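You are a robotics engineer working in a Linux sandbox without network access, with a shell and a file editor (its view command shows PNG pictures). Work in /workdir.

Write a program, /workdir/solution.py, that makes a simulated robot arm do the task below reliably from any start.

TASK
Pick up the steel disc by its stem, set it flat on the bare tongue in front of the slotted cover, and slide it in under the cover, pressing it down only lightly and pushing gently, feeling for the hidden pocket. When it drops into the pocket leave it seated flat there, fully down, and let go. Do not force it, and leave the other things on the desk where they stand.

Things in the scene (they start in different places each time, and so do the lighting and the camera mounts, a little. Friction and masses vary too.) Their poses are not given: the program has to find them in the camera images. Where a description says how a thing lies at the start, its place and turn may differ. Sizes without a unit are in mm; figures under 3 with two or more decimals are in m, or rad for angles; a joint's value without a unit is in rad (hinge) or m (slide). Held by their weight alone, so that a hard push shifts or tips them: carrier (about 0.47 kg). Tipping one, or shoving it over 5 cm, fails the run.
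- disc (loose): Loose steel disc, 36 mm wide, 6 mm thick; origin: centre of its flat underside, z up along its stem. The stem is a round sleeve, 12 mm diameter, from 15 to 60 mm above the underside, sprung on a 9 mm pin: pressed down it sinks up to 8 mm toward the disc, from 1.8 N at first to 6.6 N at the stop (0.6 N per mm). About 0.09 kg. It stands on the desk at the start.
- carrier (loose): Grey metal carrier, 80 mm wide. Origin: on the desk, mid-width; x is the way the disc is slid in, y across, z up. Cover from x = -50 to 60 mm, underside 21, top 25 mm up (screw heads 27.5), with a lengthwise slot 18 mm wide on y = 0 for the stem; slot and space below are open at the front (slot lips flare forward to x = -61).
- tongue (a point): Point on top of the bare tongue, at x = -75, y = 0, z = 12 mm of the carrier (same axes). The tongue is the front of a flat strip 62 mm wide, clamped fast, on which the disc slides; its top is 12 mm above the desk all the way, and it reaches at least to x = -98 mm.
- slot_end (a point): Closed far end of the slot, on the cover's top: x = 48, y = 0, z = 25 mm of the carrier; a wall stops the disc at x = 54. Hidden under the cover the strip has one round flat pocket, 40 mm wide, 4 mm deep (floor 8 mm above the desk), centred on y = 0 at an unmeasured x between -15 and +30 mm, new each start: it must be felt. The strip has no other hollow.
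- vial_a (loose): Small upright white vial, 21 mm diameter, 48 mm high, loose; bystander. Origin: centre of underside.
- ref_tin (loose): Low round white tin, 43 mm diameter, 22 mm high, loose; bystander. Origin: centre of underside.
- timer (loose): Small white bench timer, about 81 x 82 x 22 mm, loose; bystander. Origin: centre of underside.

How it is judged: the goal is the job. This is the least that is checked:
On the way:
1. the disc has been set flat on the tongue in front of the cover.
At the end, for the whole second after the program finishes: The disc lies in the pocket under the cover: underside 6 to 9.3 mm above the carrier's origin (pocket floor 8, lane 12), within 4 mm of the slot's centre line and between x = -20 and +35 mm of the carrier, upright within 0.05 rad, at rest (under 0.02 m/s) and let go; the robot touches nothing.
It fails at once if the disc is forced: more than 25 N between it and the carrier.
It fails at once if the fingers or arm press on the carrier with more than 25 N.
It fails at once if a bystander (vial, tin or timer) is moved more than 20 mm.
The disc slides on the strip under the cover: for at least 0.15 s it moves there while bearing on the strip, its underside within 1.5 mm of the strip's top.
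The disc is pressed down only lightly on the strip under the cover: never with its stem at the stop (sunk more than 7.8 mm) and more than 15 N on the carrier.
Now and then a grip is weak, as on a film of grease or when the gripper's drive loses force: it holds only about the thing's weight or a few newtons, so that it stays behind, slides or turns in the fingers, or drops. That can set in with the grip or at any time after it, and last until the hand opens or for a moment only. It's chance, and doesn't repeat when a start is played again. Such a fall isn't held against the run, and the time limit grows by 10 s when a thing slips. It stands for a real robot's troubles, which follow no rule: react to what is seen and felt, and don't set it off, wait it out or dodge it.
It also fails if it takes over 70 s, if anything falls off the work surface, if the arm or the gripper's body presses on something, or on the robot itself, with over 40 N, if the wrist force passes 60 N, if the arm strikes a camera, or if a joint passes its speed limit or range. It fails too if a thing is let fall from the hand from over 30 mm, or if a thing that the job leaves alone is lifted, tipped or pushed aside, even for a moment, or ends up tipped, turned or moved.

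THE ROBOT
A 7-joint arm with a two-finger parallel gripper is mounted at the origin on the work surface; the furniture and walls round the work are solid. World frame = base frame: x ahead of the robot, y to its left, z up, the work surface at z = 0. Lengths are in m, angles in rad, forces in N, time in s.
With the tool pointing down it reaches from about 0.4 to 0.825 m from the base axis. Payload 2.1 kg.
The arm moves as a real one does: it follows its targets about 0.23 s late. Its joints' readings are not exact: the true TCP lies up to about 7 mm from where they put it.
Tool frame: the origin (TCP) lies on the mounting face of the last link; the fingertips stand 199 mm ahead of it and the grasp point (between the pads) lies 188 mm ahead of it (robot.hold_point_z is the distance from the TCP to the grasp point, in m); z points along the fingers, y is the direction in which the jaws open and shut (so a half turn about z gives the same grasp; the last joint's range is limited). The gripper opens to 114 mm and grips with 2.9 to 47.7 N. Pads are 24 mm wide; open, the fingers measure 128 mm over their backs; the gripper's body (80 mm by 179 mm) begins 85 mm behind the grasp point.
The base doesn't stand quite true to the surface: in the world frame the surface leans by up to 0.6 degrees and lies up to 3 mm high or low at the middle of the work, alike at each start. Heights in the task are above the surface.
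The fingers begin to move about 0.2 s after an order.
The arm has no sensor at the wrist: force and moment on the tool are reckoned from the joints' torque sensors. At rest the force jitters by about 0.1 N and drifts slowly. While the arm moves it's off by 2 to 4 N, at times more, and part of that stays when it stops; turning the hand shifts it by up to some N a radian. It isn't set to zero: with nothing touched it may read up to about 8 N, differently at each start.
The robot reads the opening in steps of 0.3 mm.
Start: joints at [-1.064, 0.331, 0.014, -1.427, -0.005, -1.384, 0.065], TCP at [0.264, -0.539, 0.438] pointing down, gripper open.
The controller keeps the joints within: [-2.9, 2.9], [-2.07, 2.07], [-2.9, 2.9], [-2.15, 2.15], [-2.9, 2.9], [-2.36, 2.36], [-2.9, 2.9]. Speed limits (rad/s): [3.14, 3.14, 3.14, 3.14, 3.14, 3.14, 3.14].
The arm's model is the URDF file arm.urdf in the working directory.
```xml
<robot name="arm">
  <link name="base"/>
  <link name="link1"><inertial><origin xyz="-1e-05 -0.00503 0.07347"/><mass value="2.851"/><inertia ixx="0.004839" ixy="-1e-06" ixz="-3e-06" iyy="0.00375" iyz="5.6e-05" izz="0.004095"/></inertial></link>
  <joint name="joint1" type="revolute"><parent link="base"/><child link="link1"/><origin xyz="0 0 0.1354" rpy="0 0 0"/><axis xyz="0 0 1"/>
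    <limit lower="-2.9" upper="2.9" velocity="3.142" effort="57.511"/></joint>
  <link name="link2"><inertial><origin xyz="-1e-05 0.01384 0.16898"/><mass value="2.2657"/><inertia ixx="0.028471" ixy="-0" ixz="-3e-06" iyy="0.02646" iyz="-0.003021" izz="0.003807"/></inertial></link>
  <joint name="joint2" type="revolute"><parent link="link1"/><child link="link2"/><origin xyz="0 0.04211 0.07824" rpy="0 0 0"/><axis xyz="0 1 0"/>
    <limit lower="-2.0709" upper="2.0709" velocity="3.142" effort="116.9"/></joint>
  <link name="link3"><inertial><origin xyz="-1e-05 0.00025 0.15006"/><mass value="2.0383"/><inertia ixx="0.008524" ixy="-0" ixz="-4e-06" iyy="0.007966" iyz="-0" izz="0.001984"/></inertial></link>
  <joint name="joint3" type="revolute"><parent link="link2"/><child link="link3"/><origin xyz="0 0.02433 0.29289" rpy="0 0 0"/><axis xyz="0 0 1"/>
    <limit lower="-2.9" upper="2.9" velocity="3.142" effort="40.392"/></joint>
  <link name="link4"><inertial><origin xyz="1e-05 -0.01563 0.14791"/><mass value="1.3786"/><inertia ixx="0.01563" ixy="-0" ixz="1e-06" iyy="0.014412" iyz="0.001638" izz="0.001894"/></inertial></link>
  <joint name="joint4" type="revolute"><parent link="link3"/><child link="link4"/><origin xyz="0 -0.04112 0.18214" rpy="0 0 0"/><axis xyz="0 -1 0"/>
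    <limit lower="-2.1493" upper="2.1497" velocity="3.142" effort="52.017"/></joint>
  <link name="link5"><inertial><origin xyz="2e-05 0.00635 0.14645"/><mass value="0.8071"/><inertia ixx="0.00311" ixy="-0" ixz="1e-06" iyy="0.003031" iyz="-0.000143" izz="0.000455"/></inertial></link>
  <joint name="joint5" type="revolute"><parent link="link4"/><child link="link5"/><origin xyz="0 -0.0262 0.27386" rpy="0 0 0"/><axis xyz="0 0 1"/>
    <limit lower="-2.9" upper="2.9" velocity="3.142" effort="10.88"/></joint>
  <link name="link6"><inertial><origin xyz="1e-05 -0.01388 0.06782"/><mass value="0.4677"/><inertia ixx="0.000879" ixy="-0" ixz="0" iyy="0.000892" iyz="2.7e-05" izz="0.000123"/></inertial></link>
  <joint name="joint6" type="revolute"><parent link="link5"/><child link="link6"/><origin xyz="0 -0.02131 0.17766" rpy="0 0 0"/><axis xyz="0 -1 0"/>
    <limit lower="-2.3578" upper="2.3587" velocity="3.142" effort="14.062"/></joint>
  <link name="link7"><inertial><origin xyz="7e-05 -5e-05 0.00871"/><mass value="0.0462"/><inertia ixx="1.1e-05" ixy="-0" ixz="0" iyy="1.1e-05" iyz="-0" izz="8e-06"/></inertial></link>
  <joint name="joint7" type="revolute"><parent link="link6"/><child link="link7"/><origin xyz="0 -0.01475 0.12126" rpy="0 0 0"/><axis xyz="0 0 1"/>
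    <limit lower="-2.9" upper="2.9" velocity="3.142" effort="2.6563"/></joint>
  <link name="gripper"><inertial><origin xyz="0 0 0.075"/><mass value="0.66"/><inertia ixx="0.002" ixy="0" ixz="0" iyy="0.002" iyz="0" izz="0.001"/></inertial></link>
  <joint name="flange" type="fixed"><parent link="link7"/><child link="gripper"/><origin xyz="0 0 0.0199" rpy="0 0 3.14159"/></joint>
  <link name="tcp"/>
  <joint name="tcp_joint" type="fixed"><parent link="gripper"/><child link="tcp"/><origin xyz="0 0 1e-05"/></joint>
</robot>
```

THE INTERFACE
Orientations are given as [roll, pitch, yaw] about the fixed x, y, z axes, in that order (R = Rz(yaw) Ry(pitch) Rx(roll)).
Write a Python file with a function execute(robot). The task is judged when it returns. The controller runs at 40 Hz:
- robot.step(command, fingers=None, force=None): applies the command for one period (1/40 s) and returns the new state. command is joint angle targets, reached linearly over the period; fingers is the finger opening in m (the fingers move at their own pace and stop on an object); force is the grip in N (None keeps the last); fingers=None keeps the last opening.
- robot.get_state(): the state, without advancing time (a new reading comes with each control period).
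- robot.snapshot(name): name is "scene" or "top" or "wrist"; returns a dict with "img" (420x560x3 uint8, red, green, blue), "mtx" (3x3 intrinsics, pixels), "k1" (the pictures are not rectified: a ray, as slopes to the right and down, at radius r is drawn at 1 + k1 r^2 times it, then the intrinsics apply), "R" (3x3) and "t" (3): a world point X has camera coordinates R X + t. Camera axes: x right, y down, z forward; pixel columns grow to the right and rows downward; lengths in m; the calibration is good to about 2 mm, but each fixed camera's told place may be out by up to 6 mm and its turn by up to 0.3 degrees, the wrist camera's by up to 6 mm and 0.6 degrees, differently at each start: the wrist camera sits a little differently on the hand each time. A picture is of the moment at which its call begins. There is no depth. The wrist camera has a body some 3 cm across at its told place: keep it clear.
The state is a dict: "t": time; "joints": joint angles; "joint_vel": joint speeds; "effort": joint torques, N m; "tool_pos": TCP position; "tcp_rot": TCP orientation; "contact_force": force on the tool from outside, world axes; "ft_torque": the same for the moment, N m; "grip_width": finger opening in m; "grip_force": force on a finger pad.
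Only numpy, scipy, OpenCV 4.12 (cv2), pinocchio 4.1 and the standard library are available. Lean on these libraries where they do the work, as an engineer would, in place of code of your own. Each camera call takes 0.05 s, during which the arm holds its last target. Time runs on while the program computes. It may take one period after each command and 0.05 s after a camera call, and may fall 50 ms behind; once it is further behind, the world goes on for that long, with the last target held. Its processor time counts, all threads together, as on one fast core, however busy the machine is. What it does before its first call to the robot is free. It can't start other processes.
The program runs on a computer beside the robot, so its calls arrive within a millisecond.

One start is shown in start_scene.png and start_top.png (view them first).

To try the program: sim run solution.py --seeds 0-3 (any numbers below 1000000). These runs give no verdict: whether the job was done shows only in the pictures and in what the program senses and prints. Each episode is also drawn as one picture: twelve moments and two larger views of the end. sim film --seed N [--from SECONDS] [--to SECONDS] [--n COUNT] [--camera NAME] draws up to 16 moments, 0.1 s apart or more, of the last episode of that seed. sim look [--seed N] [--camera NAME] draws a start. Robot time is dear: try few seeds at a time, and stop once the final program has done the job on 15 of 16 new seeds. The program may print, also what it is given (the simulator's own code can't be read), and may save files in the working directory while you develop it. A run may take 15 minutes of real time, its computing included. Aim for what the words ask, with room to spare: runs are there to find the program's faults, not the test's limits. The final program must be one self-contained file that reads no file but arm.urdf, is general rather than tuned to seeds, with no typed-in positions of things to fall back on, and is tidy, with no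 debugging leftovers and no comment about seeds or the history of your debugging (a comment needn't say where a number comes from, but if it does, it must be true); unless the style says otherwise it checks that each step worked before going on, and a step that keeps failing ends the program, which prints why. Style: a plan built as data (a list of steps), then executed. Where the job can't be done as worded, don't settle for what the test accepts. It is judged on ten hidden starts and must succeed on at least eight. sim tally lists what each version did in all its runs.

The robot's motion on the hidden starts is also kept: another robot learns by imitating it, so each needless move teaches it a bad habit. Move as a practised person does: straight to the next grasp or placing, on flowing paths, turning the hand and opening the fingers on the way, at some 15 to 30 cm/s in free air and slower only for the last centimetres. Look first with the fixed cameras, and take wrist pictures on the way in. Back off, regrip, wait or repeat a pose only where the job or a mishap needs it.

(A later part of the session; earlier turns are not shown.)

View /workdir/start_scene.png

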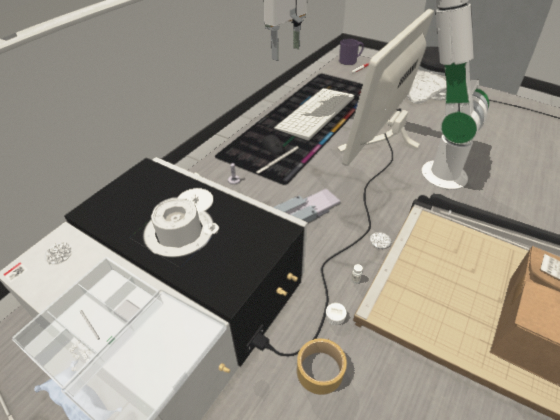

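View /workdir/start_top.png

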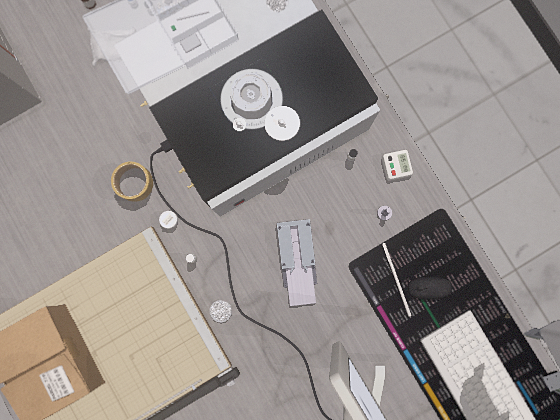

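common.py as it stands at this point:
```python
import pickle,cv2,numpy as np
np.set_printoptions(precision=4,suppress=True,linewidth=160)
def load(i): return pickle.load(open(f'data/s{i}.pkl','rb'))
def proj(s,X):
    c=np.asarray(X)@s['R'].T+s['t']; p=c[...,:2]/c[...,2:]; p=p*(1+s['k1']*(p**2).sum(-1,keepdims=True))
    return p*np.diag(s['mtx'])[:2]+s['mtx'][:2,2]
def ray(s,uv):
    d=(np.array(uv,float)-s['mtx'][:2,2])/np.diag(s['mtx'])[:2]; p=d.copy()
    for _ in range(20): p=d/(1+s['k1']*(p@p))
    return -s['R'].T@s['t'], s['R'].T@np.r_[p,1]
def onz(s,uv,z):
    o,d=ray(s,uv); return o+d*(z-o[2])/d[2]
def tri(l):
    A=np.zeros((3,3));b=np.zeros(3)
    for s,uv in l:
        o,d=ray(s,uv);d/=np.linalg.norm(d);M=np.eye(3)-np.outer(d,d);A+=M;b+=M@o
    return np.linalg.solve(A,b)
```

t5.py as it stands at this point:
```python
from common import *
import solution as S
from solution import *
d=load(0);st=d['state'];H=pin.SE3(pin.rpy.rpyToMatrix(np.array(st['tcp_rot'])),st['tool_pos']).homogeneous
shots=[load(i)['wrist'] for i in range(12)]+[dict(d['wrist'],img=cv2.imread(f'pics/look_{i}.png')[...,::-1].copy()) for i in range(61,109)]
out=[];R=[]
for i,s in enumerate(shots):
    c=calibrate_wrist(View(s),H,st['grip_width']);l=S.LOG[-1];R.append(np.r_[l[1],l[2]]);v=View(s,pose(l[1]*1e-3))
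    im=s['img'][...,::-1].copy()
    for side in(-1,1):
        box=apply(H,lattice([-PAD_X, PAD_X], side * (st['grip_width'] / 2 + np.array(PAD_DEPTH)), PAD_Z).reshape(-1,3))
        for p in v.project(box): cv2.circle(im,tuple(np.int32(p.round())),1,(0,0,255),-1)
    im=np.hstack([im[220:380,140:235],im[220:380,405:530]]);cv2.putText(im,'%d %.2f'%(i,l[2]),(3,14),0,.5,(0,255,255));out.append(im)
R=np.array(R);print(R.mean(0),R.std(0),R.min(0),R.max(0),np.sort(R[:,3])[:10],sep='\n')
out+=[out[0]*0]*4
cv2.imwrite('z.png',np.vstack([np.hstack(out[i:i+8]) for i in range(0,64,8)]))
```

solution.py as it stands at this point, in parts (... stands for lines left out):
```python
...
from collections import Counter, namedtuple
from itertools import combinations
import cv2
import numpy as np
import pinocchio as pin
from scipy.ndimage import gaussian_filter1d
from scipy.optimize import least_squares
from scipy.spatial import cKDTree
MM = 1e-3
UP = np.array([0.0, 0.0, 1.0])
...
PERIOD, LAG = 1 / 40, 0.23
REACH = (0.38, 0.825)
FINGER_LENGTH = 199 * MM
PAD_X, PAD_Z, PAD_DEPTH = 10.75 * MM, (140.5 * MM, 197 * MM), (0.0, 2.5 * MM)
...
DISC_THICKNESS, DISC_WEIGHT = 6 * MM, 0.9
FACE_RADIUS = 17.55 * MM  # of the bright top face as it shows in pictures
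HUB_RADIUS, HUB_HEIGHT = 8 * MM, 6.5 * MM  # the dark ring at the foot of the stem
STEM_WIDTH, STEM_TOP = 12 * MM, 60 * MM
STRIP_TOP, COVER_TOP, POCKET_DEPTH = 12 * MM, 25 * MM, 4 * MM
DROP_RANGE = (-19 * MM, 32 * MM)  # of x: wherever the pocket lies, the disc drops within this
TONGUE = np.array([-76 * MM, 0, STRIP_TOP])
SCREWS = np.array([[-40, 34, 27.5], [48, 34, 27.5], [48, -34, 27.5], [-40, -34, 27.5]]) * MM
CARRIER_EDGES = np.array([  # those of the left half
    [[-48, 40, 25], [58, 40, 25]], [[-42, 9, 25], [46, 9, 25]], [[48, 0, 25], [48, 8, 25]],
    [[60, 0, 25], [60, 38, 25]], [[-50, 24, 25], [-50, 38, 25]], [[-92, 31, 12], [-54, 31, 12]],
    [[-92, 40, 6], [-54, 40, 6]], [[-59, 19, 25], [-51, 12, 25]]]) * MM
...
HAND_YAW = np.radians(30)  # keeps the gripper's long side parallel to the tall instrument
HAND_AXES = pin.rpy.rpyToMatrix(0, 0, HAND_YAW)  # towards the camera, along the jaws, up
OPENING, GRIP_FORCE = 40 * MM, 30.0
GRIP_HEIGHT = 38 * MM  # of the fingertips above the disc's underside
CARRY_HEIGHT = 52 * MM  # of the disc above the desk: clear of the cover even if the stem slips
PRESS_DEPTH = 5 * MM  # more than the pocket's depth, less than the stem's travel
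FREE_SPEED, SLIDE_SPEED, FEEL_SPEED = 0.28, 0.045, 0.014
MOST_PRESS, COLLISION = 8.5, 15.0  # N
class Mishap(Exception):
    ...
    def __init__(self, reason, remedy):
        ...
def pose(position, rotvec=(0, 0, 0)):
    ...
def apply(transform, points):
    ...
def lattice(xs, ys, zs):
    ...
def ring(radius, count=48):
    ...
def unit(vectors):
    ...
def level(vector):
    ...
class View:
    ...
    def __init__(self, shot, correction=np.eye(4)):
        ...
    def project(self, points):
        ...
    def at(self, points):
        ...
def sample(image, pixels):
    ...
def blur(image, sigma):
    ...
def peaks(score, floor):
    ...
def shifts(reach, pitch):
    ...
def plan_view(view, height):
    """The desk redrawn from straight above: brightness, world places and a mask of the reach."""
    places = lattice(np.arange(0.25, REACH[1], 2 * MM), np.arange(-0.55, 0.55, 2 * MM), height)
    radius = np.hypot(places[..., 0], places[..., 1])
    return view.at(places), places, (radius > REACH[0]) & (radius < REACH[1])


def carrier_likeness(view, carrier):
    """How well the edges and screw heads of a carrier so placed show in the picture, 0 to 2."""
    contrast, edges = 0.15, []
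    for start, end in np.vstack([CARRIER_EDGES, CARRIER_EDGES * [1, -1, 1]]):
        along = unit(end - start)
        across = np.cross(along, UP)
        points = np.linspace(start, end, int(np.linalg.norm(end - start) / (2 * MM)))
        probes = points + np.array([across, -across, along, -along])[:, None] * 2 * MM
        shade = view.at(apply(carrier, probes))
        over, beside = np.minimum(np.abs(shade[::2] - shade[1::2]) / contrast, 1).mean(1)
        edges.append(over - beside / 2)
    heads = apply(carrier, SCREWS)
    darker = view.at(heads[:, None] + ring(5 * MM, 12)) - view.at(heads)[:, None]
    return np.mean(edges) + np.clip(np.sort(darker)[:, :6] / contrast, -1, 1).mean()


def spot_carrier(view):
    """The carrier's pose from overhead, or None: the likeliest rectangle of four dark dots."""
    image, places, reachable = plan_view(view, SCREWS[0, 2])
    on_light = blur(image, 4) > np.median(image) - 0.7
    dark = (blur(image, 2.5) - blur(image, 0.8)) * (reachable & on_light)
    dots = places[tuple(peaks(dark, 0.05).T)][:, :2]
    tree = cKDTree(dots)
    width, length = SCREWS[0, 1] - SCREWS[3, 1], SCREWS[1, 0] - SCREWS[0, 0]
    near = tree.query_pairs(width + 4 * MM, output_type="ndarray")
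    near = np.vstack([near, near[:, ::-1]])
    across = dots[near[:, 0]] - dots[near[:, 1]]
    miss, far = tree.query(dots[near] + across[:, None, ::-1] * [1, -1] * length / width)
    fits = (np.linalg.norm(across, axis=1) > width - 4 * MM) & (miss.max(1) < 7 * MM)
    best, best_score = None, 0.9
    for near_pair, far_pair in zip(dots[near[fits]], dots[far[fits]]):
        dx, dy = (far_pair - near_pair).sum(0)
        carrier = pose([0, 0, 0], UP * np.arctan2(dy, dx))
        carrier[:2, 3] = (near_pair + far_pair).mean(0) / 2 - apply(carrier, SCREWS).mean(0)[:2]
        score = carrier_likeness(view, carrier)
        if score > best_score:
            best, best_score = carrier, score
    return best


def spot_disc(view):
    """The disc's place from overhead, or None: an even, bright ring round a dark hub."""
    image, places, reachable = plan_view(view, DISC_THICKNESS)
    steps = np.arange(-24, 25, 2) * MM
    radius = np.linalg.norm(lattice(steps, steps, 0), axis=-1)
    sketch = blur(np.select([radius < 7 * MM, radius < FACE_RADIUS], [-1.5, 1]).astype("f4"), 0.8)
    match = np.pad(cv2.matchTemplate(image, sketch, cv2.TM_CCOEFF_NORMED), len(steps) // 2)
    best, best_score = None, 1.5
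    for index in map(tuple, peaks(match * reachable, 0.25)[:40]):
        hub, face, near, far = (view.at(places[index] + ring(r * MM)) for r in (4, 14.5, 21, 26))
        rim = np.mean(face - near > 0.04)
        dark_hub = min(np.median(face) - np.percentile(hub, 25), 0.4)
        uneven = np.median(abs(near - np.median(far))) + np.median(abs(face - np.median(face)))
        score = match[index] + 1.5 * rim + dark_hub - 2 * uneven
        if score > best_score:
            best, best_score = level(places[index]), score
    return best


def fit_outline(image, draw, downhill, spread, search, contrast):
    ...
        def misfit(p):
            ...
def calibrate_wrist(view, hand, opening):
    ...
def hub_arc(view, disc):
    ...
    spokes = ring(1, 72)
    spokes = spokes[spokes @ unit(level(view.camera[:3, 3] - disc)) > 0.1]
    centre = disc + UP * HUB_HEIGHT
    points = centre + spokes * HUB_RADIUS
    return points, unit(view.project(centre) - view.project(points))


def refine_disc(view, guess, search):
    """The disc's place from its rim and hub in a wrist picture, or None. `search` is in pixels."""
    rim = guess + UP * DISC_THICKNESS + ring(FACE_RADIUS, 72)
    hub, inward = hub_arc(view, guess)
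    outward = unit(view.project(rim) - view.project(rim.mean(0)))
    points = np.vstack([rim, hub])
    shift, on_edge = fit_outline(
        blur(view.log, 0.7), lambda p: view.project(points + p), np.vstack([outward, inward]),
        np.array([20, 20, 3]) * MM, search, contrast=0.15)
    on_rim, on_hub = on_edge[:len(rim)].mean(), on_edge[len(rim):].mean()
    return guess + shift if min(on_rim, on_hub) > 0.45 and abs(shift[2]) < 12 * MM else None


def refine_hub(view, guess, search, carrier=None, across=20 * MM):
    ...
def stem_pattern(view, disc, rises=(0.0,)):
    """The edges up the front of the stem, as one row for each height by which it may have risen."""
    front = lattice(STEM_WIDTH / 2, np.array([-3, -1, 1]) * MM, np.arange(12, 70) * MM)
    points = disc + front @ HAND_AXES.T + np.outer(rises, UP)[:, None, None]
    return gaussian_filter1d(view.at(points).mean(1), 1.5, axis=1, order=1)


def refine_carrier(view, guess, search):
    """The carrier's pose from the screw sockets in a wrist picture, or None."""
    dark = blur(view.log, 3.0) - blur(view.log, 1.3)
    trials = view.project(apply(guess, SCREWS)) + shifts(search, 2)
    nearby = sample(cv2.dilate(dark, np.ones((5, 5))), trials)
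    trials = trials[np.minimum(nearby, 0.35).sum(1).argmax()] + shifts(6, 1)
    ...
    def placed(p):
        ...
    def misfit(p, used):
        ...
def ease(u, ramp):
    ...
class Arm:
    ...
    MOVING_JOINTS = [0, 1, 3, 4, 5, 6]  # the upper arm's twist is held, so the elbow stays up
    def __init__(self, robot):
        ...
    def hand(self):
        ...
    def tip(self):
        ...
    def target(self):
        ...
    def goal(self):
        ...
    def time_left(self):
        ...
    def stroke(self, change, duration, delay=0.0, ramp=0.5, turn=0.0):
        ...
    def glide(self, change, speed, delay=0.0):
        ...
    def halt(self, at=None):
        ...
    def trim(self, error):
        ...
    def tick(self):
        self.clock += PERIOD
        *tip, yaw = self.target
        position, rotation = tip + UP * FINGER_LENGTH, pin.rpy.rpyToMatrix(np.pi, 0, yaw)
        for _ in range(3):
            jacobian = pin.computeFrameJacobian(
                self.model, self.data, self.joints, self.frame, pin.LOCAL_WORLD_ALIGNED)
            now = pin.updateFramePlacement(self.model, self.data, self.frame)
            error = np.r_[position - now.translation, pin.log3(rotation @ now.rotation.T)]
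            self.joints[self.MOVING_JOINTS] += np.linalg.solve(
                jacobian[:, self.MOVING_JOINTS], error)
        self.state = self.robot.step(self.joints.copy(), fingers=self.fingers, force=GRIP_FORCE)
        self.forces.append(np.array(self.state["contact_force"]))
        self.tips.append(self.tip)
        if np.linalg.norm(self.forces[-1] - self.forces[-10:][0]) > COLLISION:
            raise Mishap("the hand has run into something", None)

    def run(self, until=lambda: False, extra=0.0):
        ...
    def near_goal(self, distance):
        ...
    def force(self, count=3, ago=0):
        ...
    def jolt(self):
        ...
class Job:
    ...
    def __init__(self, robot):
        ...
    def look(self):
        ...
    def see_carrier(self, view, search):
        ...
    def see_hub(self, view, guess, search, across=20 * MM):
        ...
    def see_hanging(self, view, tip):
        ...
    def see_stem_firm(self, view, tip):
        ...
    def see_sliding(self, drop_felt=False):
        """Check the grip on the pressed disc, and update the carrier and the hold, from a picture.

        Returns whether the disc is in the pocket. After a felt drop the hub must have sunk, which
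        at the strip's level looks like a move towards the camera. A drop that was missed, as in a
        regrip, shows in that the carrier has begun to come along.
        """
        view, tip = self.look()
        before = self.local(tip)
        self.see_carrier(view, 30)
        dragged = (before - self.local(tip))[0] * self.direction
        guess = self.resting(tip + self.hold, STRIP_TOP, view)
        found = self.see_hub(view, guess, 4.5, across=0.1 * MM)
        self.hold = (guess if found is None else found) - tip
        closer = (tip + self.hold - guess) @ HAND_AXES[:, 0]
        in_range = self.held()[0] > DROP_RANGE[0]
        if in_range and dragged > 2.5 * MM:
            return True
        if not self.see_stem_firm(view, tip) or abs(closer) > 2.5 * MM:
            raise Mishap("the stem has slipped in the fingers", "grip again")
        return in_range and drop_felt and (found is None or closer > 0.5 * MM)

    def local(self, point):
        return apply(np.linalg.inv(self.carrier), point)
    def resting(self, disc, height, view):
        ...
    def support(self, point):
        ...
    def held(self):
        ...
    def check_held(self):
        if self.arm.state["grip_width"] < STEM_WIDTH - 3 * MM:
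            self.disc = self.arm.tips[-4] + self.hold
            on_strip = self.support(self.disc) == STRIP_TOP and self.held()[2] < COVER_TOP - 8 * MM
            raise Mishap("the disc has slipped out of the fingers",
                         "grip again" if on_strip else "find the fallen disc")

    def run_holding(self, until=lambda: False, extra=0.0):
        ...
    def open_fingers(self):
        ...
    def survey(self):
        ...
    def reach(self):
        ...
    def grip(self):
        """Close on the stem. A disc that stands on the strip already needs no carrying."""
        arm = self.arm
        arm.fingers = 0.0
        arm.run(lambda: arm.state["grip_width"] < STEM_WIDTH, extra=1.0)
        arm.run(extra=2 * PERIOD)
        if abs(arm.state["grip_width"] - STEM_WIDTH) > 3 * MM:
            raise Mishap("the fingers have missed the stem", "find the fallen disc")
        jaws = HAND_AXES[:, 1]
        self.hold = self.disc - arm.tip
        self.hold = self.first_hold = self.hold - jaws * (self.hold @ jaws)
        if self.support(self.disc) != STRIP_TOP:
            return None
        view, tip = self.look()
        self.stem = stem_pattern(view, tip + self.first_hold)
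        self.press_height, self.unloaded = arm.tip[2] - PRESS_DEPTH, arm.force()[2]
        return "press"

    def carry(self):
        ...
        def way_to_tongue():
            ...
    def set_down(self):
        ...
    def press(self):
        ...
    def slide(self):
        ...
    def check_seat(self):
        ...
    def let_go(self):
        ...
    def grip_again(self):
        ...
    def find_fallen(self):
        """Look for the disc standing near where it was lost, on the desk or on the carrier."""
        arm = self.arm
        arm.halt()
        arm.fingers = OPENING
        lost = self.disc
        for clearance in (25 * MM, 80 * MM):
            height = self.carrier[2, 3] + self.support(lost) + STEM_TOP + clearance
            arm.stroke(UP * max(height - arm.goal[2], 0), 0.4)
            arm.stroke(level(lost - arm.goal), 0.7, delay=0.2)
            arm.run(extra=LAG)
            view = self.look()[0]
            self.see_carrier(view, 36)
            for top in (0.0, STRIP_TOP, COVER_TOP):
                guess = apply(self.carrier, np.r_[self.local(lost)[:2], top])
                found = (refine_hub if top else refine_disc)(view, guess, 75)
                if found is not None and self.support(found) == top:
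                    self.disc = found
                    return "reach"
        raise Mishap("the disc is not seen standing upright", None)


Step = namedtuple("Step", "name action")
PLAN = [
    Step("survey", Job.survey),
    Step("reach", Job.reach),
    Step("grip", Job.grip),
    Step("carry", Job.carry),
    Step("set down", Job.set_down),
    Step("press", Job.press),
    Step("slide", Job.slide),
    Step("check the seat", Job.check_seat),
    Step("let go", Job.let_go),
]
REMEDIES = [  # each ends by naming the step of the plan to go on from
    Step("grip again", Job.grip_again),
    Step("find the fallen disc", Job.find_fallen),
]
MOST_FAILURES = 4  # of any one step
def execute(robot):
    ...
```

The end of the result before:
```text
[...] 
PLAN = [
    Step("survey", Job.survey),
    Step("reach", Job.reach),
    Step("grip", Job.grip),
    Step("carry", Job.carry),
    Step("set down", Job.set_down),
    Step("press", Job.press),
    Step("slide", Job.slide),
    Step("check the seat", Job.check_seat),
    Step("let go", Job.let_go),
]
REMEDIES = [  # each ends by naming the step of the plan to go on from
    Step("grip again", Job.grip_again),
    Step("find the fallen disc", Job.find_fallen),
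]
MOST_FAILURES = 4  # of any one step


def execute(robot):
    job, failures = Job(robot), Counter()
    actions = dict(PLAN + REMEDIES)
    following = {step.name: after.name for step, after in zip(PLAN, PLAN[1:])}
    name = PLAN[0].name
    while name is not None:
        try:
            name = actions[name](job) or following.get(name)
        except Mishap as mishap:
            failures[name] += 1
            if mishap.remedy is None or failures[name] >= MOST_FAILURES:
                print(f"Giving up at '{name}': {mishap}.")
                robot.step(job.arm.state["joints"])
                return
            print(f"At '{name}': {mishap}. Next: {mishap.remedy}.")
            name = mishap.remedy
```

```bash
cd /workdir; cat > t9.py <<'E'
from common import *
from solution import *
ref=load(0)['top'];orb=cv2.SIFT_create(1500);k0,d0=orb.detectAndCompute(ref['img'],None)
shots=[load(i)['top'] for i in range(12)]+[dict(ref,img=cv2.imread(f'tops/look_{i}.png')[...,::-1].copy()) for i in range(1,61)]
M=pin.buildModelFromUrdf('arm.urdf');D=M.createData();F=M.getFrameId('tcp');FR=[0,1,3,4,5,6]
def ik(p):
    q=np.array([0,.3,.014,-1.9,0,-.9,-.5]);R=pin.rpy.rpyToMatrix(np.pi,0,HAND_YAW)
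    for _ in range(30):
        J=pin.computeFrameJacobian(M,D,q,F,pin.LOCAL_WORLD_ALIGNED);T=pin.updateFramePlacement(M,D,F)
        q[FR]+=.5*np.linalg.solve(J[:,FR],np.r_[p+UP*.199-T.translation,pin.log3(R@T.rotation.T)])
    return q
o=[];seeds=list(range(12))+list(range(20,80))
for sd,s in zip(seeds,shots):
    v=View(s);C=spot_carrier(v);Dd=spot_disc(v)
    k,d=orb.detectAndCompute(s['img'],None);m=cv2.BFMatcher(crossCheck=True).match(d,d0)
    H,_=cv2.findHomography(np.array([k[a.queryIdx].pt for a in m]),np.array([k0[a.trainIdx].pt for a in m]),cv2.RANSAC,2)
    fix=lambda X:onz(ref,cv2.perspectiveTransform(v.project(X)[None,None],H)[0,0],0)
    p=fix(level(apply(C,TONGUE)));dd=fix(Dd);o.append((np.hypot(*p[:2]),sd,*p[:2],ik(p+UP*.043)[3],dd[:2]@[.87,.494],*apply(np.linalg.inv(C),Dd)[:2]))
o=np.array(sorted(o));print(o[:12]);print(o[np.argsort(-o[:,5])[:4]]);print(o[np.argsort(-o[:,7])[:5]])
E
python3 t9.py
```

```text
[[ 0.4216 55.      0.3991 -0.136  -2.1234  0.485   0.161   0.0017]
 [ 0.4227 72.      0.4224 -0.015  -2.1211  0.4116  0.1112 -0.1947]
 [ 0.4227 74.      0.4129 -0.0906 -2.1209  0.3555  0.128  -0.1903]
 [ 0.4238  9.      0.4198 -0.0579 -2.1184  0.3705  0.055  -0.1929]
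 [ 0.4246 73.      0.4239 -0.0254 -2.1165  0.3523  0.0925 -0.1918]
 [ 0.4248 37.      0.421  -0.0562 -2.1162  0.4334  0.1441 -0.2111]
 [ 0.4257  1.      0.4235 -0.0434 -2.1141  0.3367 -0.0174 -0.1111]
 [ 0.4263 54.      0.4249 -0.034  -2.1127  0.3951  0.1204 -0.2522]
 [ 0.4263 11.      0.4262  0.009  -2.1127  0.3903  0.1273 -0.3419]
 [ 0.4286 30.      0.4206 -0.0823 -2.1074  0.4246  0.0882 -0.1314]
 [ 0.4292 26.      0.4261 -0.0513 -2.1059  0.4113  0.0683 -0.1361]
 [ 0.4299 60.      0.4263 -0.0553 -2.1044  0.4519  0.121  -0.209 ]]
[[ 0.4497  4.      0.4483 -0.0356 -2.0578  0.5067  0.1585 -0.0991]
 [ 0.4376 77.      0.4173 -0.1319 -2.0863  0.5036  0.1567  0.024 ]
 [ 0.4216 55.      0.3991 -0.136  -2.1234  0.485   0.161   0.0017]
 [ 0.438  35.      0.4276 -0.0949 -2.0855  0.4749  0.1835 -0.1175]]
[[ 0.6464 28.      0.6269 -0.1576 -1.537   0.4219 -0.0967  0.0895]
 [ 0.4376 77.      0.4173 -0.1319 -2.0863  0.5036  0.1567  0.024 ]
 [ 0.4216 55.      0.3991 -0.136  -2.1234  0.485   0.161   0.0017]
 [ 0.4393 25.      0.4188 -0.1325 -2.0825  0.4519  0.1204 -0.0393]
 [ 0.4502 61.      0.435  -0.1161 -2.0567  0.4186  0.1205 -0.0686]]
```

```bash
cd /workdir; cat > t10.py <<'E'
from common import *
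import solution as S
from solution import *
ref=load(0)['top'];s=dict(ref,img=cv2.imread(f'tops/look_9.png')[...,::-1].copy())
f=S.carrier_likeness
def g(v,c): r=f(v,c);print(c[:2,3],np.arctan2(c[1,0],c[0,0]),r) if r>.6 else 0;return r
S.carrier_likeness=g;v=View(s);C=spot_carrier(v)
image,places,reach=plan_view(v,.0275);dark=blur(image,2.5)-blur(image,.8);pk=peaks(dark,.05)
for i in pk:
    p=apply(np.linalg.inv(C),places[tuple(i)])*1e3
    if np.linalg.norm(SCREWS*1e3-p,axis=1).min()<10: print(p,dark[tuple(i)])
cv2.imwrite('z.png',cv2.resize(s['img'][180:310,270:370,::-1],None,fx=6,fy=6,interpolation=cv2.INTER_CUBIC))
E
python3 t10.py;  for s in $(seq 200 339); do sim look --seed $s --camera top >/dev/null; done; ls pics | wc -l
```

View /workdir/z.png

```text
[ 0.7434 -0.2168] 1.281525321185755 0.6425535
[ 0.5674 -0.1048] 2.937574673997245 1.2263535
[ 0.4819 -0.0868] 2.930499320367047 0.76210034
[0.6587 0.3593] -1.2454356797782544 0.68093455
[ 0.3082 -0.4204] 2.7786668825780603 0.66027665
[ 0.3092 -0.4141] -2.776074447397897 0.62609446
[ 0.7456 -0.2092] -1.8600673324040384 0.67216057
[ 0.5591 -0.1018] -0.17268149161800542 0.81843513
[0.434  0.1768] 1.1751067347403141 0.6330652
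[0.437  0.1842] -1.9664859188494792 0.6353168
[-40.2524  33.7338  27.5   ] 0.4350915
[47.6109 33.5312 27.5   ] 0.39129543
[-40.5901 -33.7338  27.5   ] 0.35813284
[ 49.2317 -33.5312  27.5   ] 0.3551283
[-37.416  -39.2042  27.5   ] 0.24368477
[ 50.8525 -41.3653  27.5   ] 0.19162512
209
```

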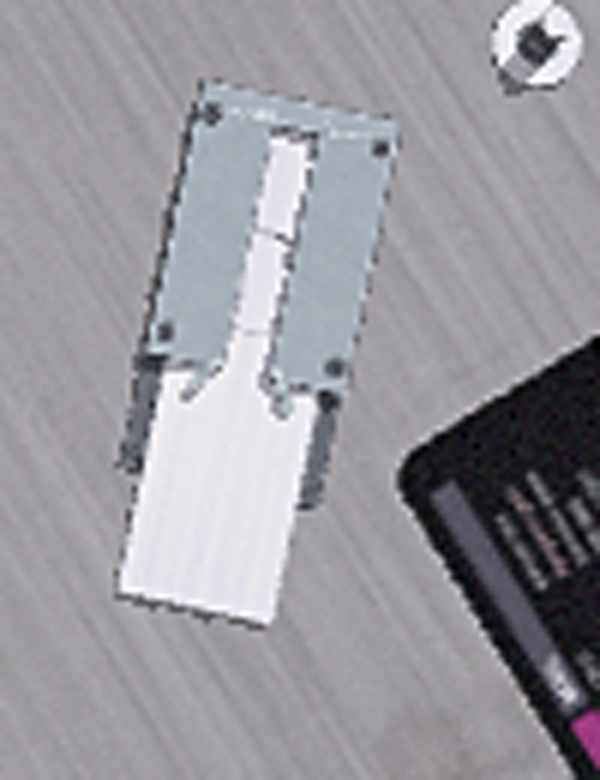

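```bash
cd /workdir; python3 - <<'E'
s=open('logged.py').read()
def rep(a,b,new):
    global s
    i=s.index(a);j=s.index(b,i) if b else len(s);s=s[:i]+new+s[j:]
def sub(a,b):
    global s
    assert s.count(a)==1,a
    s=s.replace(a,b)
rep('def spot_carrier','def spot_disc','''def dot_rectangles(dots):
    """Fours of the dots (darkest first) that lie as SCREWS do, each taken from either end."""
    tree = cKDTree(dots)
    width, length = SCREWS[0, 1] - SCREWS[3, 1], SCREWS[1, 0] - SCREWS[0, 0]
    near = tree.query_pairs(width + 4 * MM, output_type="ndarray")
    near = np.vstack([near, near[:, ::-1]])
    across = dots[near[:, 0]] - dots[near[:, 1]]
    expected = dots[near] + across[:, None, ::-1] * [1, -1] * length / width
    far = tree.query(expected, k=3, distance_upper_bound=8 * MM)[1].min(-1)
    fits = (np.linalg.norm(across, axis=1) > width - 4 * MM) & (far.max(1) < len(dots))
    fours = np.c_[near[:, 0], far, near[:, 1]][fits]
    return dots[np.unique(np.vstack([fours, np.roll(fours, 2, axis=1)]), axis=0)]


def spot_carrier(view):
    """The carrier's pose from overhead, or None: the likeliest rectangle of four dark dots."""
    image, places, reachable = plan_view(view, SCREWS[0, 2])
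    on_light = blur(image, 4) > np.median(image) - 0.7
    dark = (blur(image, 2.5) - blur(image, 0.8)) * (reachable & on_light)
    best, best_score = None, 0.9
    for heads in dot_rectangles(places[tuple(peaks(dark, 0.05).T)][:, :2]):
        dx, dy = heads[1] + heads[2] - heads[0] - heads[3]
        carrier = pose([0, 0, 0], UP * np.arctan2(dy, dx))
        carrier[:2, 3] = heads.mean(0) - apply(carrier, SCREWS).mean(0)[:2]
        score = screw_likeness(view, carrier)
        if score > 0.4:
            score += edge_likeness(view, carrier)
        if score > best_score:
            best, best_score = carrier, score
    return best


''')
rep('def carrier_likeness','    for start, end in np.vstack','''def screw_likeness(view, carrier, contrast=0.15):
    """How well the dark screw heads of a carrier so placed show in the picture, at best 1."""
    heads = apply(carrier, SCREWS)
    darker = view.at(heads[:, None] + ring(5 * MM, 12)) - view.at(heads)[:, None]
    return np.clip(np.sort(darker)[:, :6] / contrast, -1, 1).mean()


def edge_likeness(view, carrier, contrast=0.15):
    """How well the edges of a carrier so placed show in the picture, at best 1."""
    edges = []
''')
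rep("    heads = apply(carrier, SCREWS)\n    darker = view.at(heads[:, None] + ring(5 * MM, 12)) - view.at(heads)[:, None]\n    return np.mean(edges)","def dot_rect","    return np.mean(edges)\n\n\n")
rep("        self.hold = (guess if found is None","    def local",'''        self.hold = (guess if found is None else found) - tip
        closer = (tip + self.hold - guess) @ HAND_AXES[:, 0]
        LOG.append(('sliding', self.held() * 1e3, dragged * 1e3, closer * 1e3, found is None))
        in_range = self.held()[0] > DROP_RANGE[0]
        if in_range and dragged > 2.5 * MM:
            return True
        if found is None or abs(closer) > 2.5 * MM or not self.see_stem_firm(view, tip):
            raise Mishap("the stem has slipped in the fingers", "grip again")
        return in_range and drop_felt and closer > 0.5 * MM

''')
sub('''arm.state["grip_width"] < STEM_WIDTH, extra''','''arm.state["grip_width"] < STEM_WIDTH + 0.5 * MM, extra''')
sub("self.arm.tips[-4] + self.hold","self.arm.tips[-2] + self.hold")
sub("for clearance in (25 * MM, 80 * MM):","for clearance, search in ((25 * MM, 75), (80 * MM, 105)):")
sub("(view, guess, 75)","(view, guess, search)")
sub("        self.state = self.robot.step(self.joints.copy(), fingers=self.fingers, force=GRIP_FORCE)\n","""        limit = self.model.upperPositionLimit - 0.01
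        command = np.clip(self.joints, -limit, limit)
        self.state = self.robot.step(command, fingers=self.fingers, force=GRIP_FORCE)
""")
sub("""        self.hold = self.disc - arm.tip
        LOG.append(('hold', self.hold * 1e3, (self.hold @ jaws) * 1e3))
        self.hold = self.first_hold = self.hold - jaws * (self.hold @ jaws)""","""        offset = self.disc - arm.tip
        self.hold = self.first_hold = offset - jaws * (offset @ jaws)  # the jaws centre the stem""")
sub("""    front = lattice(STEM_WIDTH""","""    front = lattice(STEM_WIDTH""")
open('logged.py','w').write(s)
E
grep -v LOG logged.py > solution.py
cat > t11.py <<'E'
from common import *
import solution as S,time,glob,inspect
from solution import *
cv2.setNumThreads(1)
ref=load(0)['top']
fs=[f'tops/look_{i}.png' for i in range(1,61)]+[f'pics/look_{i}.png' for i in range(109,249)]
shots=[load(i)['top'] for i in range(12)]+[dict(ref,img=cv2.imread(f)[...,::-1].copy()) for f in fs]
SC=[];SD=[];S.SC=SC;S.SD=SD
exec(inspect.getsource(spot_carrier).replace("        if score > best","        SC.append((score,np.arctan2(dy,dx),*carrier[:2,3]))\n        if score > best"),S.__dict__)
exec(inspect.getsource(spot_disc).replace("        if score > best","        SD.append((score,*places[index][:2]))\n        if score > best"),S.__dict__)
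o=[];out=[]
for i,s in enumerate(shots):
    SC.clear();SD.clear();v=View(s);t=time.process_time();C=S.spot_carrier(v);Dd=S.spot_disc(v);t=time.process_time()-t
    if C is None or Dd is None: print('NONE',i,C is None,Dd is None,max(SC),max(SD));continue
    a=sorted(SC)[::-1];b=sorted(SD)[::-1]
    a2=[x for x in a if abs(x[1]-a[0][1])>.2 or np.hypot(x[2]-a[0][2],x[3]-a[0][3])>.008][0]
    o.append((i,a[0][0],a[0][0]-a2[0],b[0][0],b[0][0]-b[1][0],a[0][1],*C[:2,3],*Dd[:2],t))
    im=s['img'][...,::-1].copy()
    for p in v.project(apply(C,np.r_[SCREWS,[TONGUE]])): cv2.circle(im,tuple(np.int32(p.round())),2,(0,0,255),-1)
    cv2.circle(im,tuple(np.int32(v.project(Dd).round())),11,(0,255,0),1);out.append(im[145:315,235:425])
o=np.array(o);print(len(o),o.min(0),o.max(0),sep='\n');print(o[np.argsort(o[:,2])[:4]]);print(o[np.argsort(o[:,4])[:4]])
out=out[72:];out+=[out[0]*0]*(-len(out)%11)
cv2.imwrite('z.png',np.vstack([np.hstack(out[i:i+11]) for i in range(0,len(out),11)]))
E
python3 t11.py
```

View /workdir/z.png

```text
NONE 102 True False (np.float32(0.7785903), np.float64(-1.559560844536934), np.float64(0.2834550590165109), np.float64(-0.3915002524694671)) (np.float64(2.4263977646827697), np.float64(0.5960000000000003), np.float64(-0.2739999999999998))
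211
[ 0.      0.9998  0.1149  1.7214  0.0492 -0.2562  0.4706 -0.1518  0.47   -0.352   0.0553]
[211.       1.7583   0.4381   2.7349   1.1824   0.1632   0.6255   0.0485   0.712   -0.094    0.1193]
[[  3.       1.4652   0.1149   2.3227   0.5549  -0.2422   0.5246  -0.0645   0.608   -0.17     0.068 ]
 [194.       1.441    0.1276   2.2525   0.7055   0.0907   0.521   -0.0564   0.638   -0.166    0.0637]
 [ 56.       1.424    0.1297   2.6374   1.1105  -0.1272   0.515   -0.032    0.628   -0.3      0.0607]
 [ 52.       1.5257   0.135    2.4419   0.7152   0.1371   0.5135  -0.0415   0.662   -0.232    0.0688]]
[[153.       1.5159   0.3284   1.7606   0.0492  -0.0697   0.513    0.0263   0.684   -0.268    0.0882]
 [139.       1.6318   0.2314   1.7214   0.072   -0.0227   0.477   -0.0969   0.52    -0.198    0.0801]
 [109.       1.6748   0.3041   2.1044   0.263    0.0341   0.593   -0.0956   0.606   -0.3      0.0684]
 [ 75.       1.5163   0.1604   1.8187   0.2954  -0.1614   0.5201   0.0126   0.712   -0.252    0.0665]]
```

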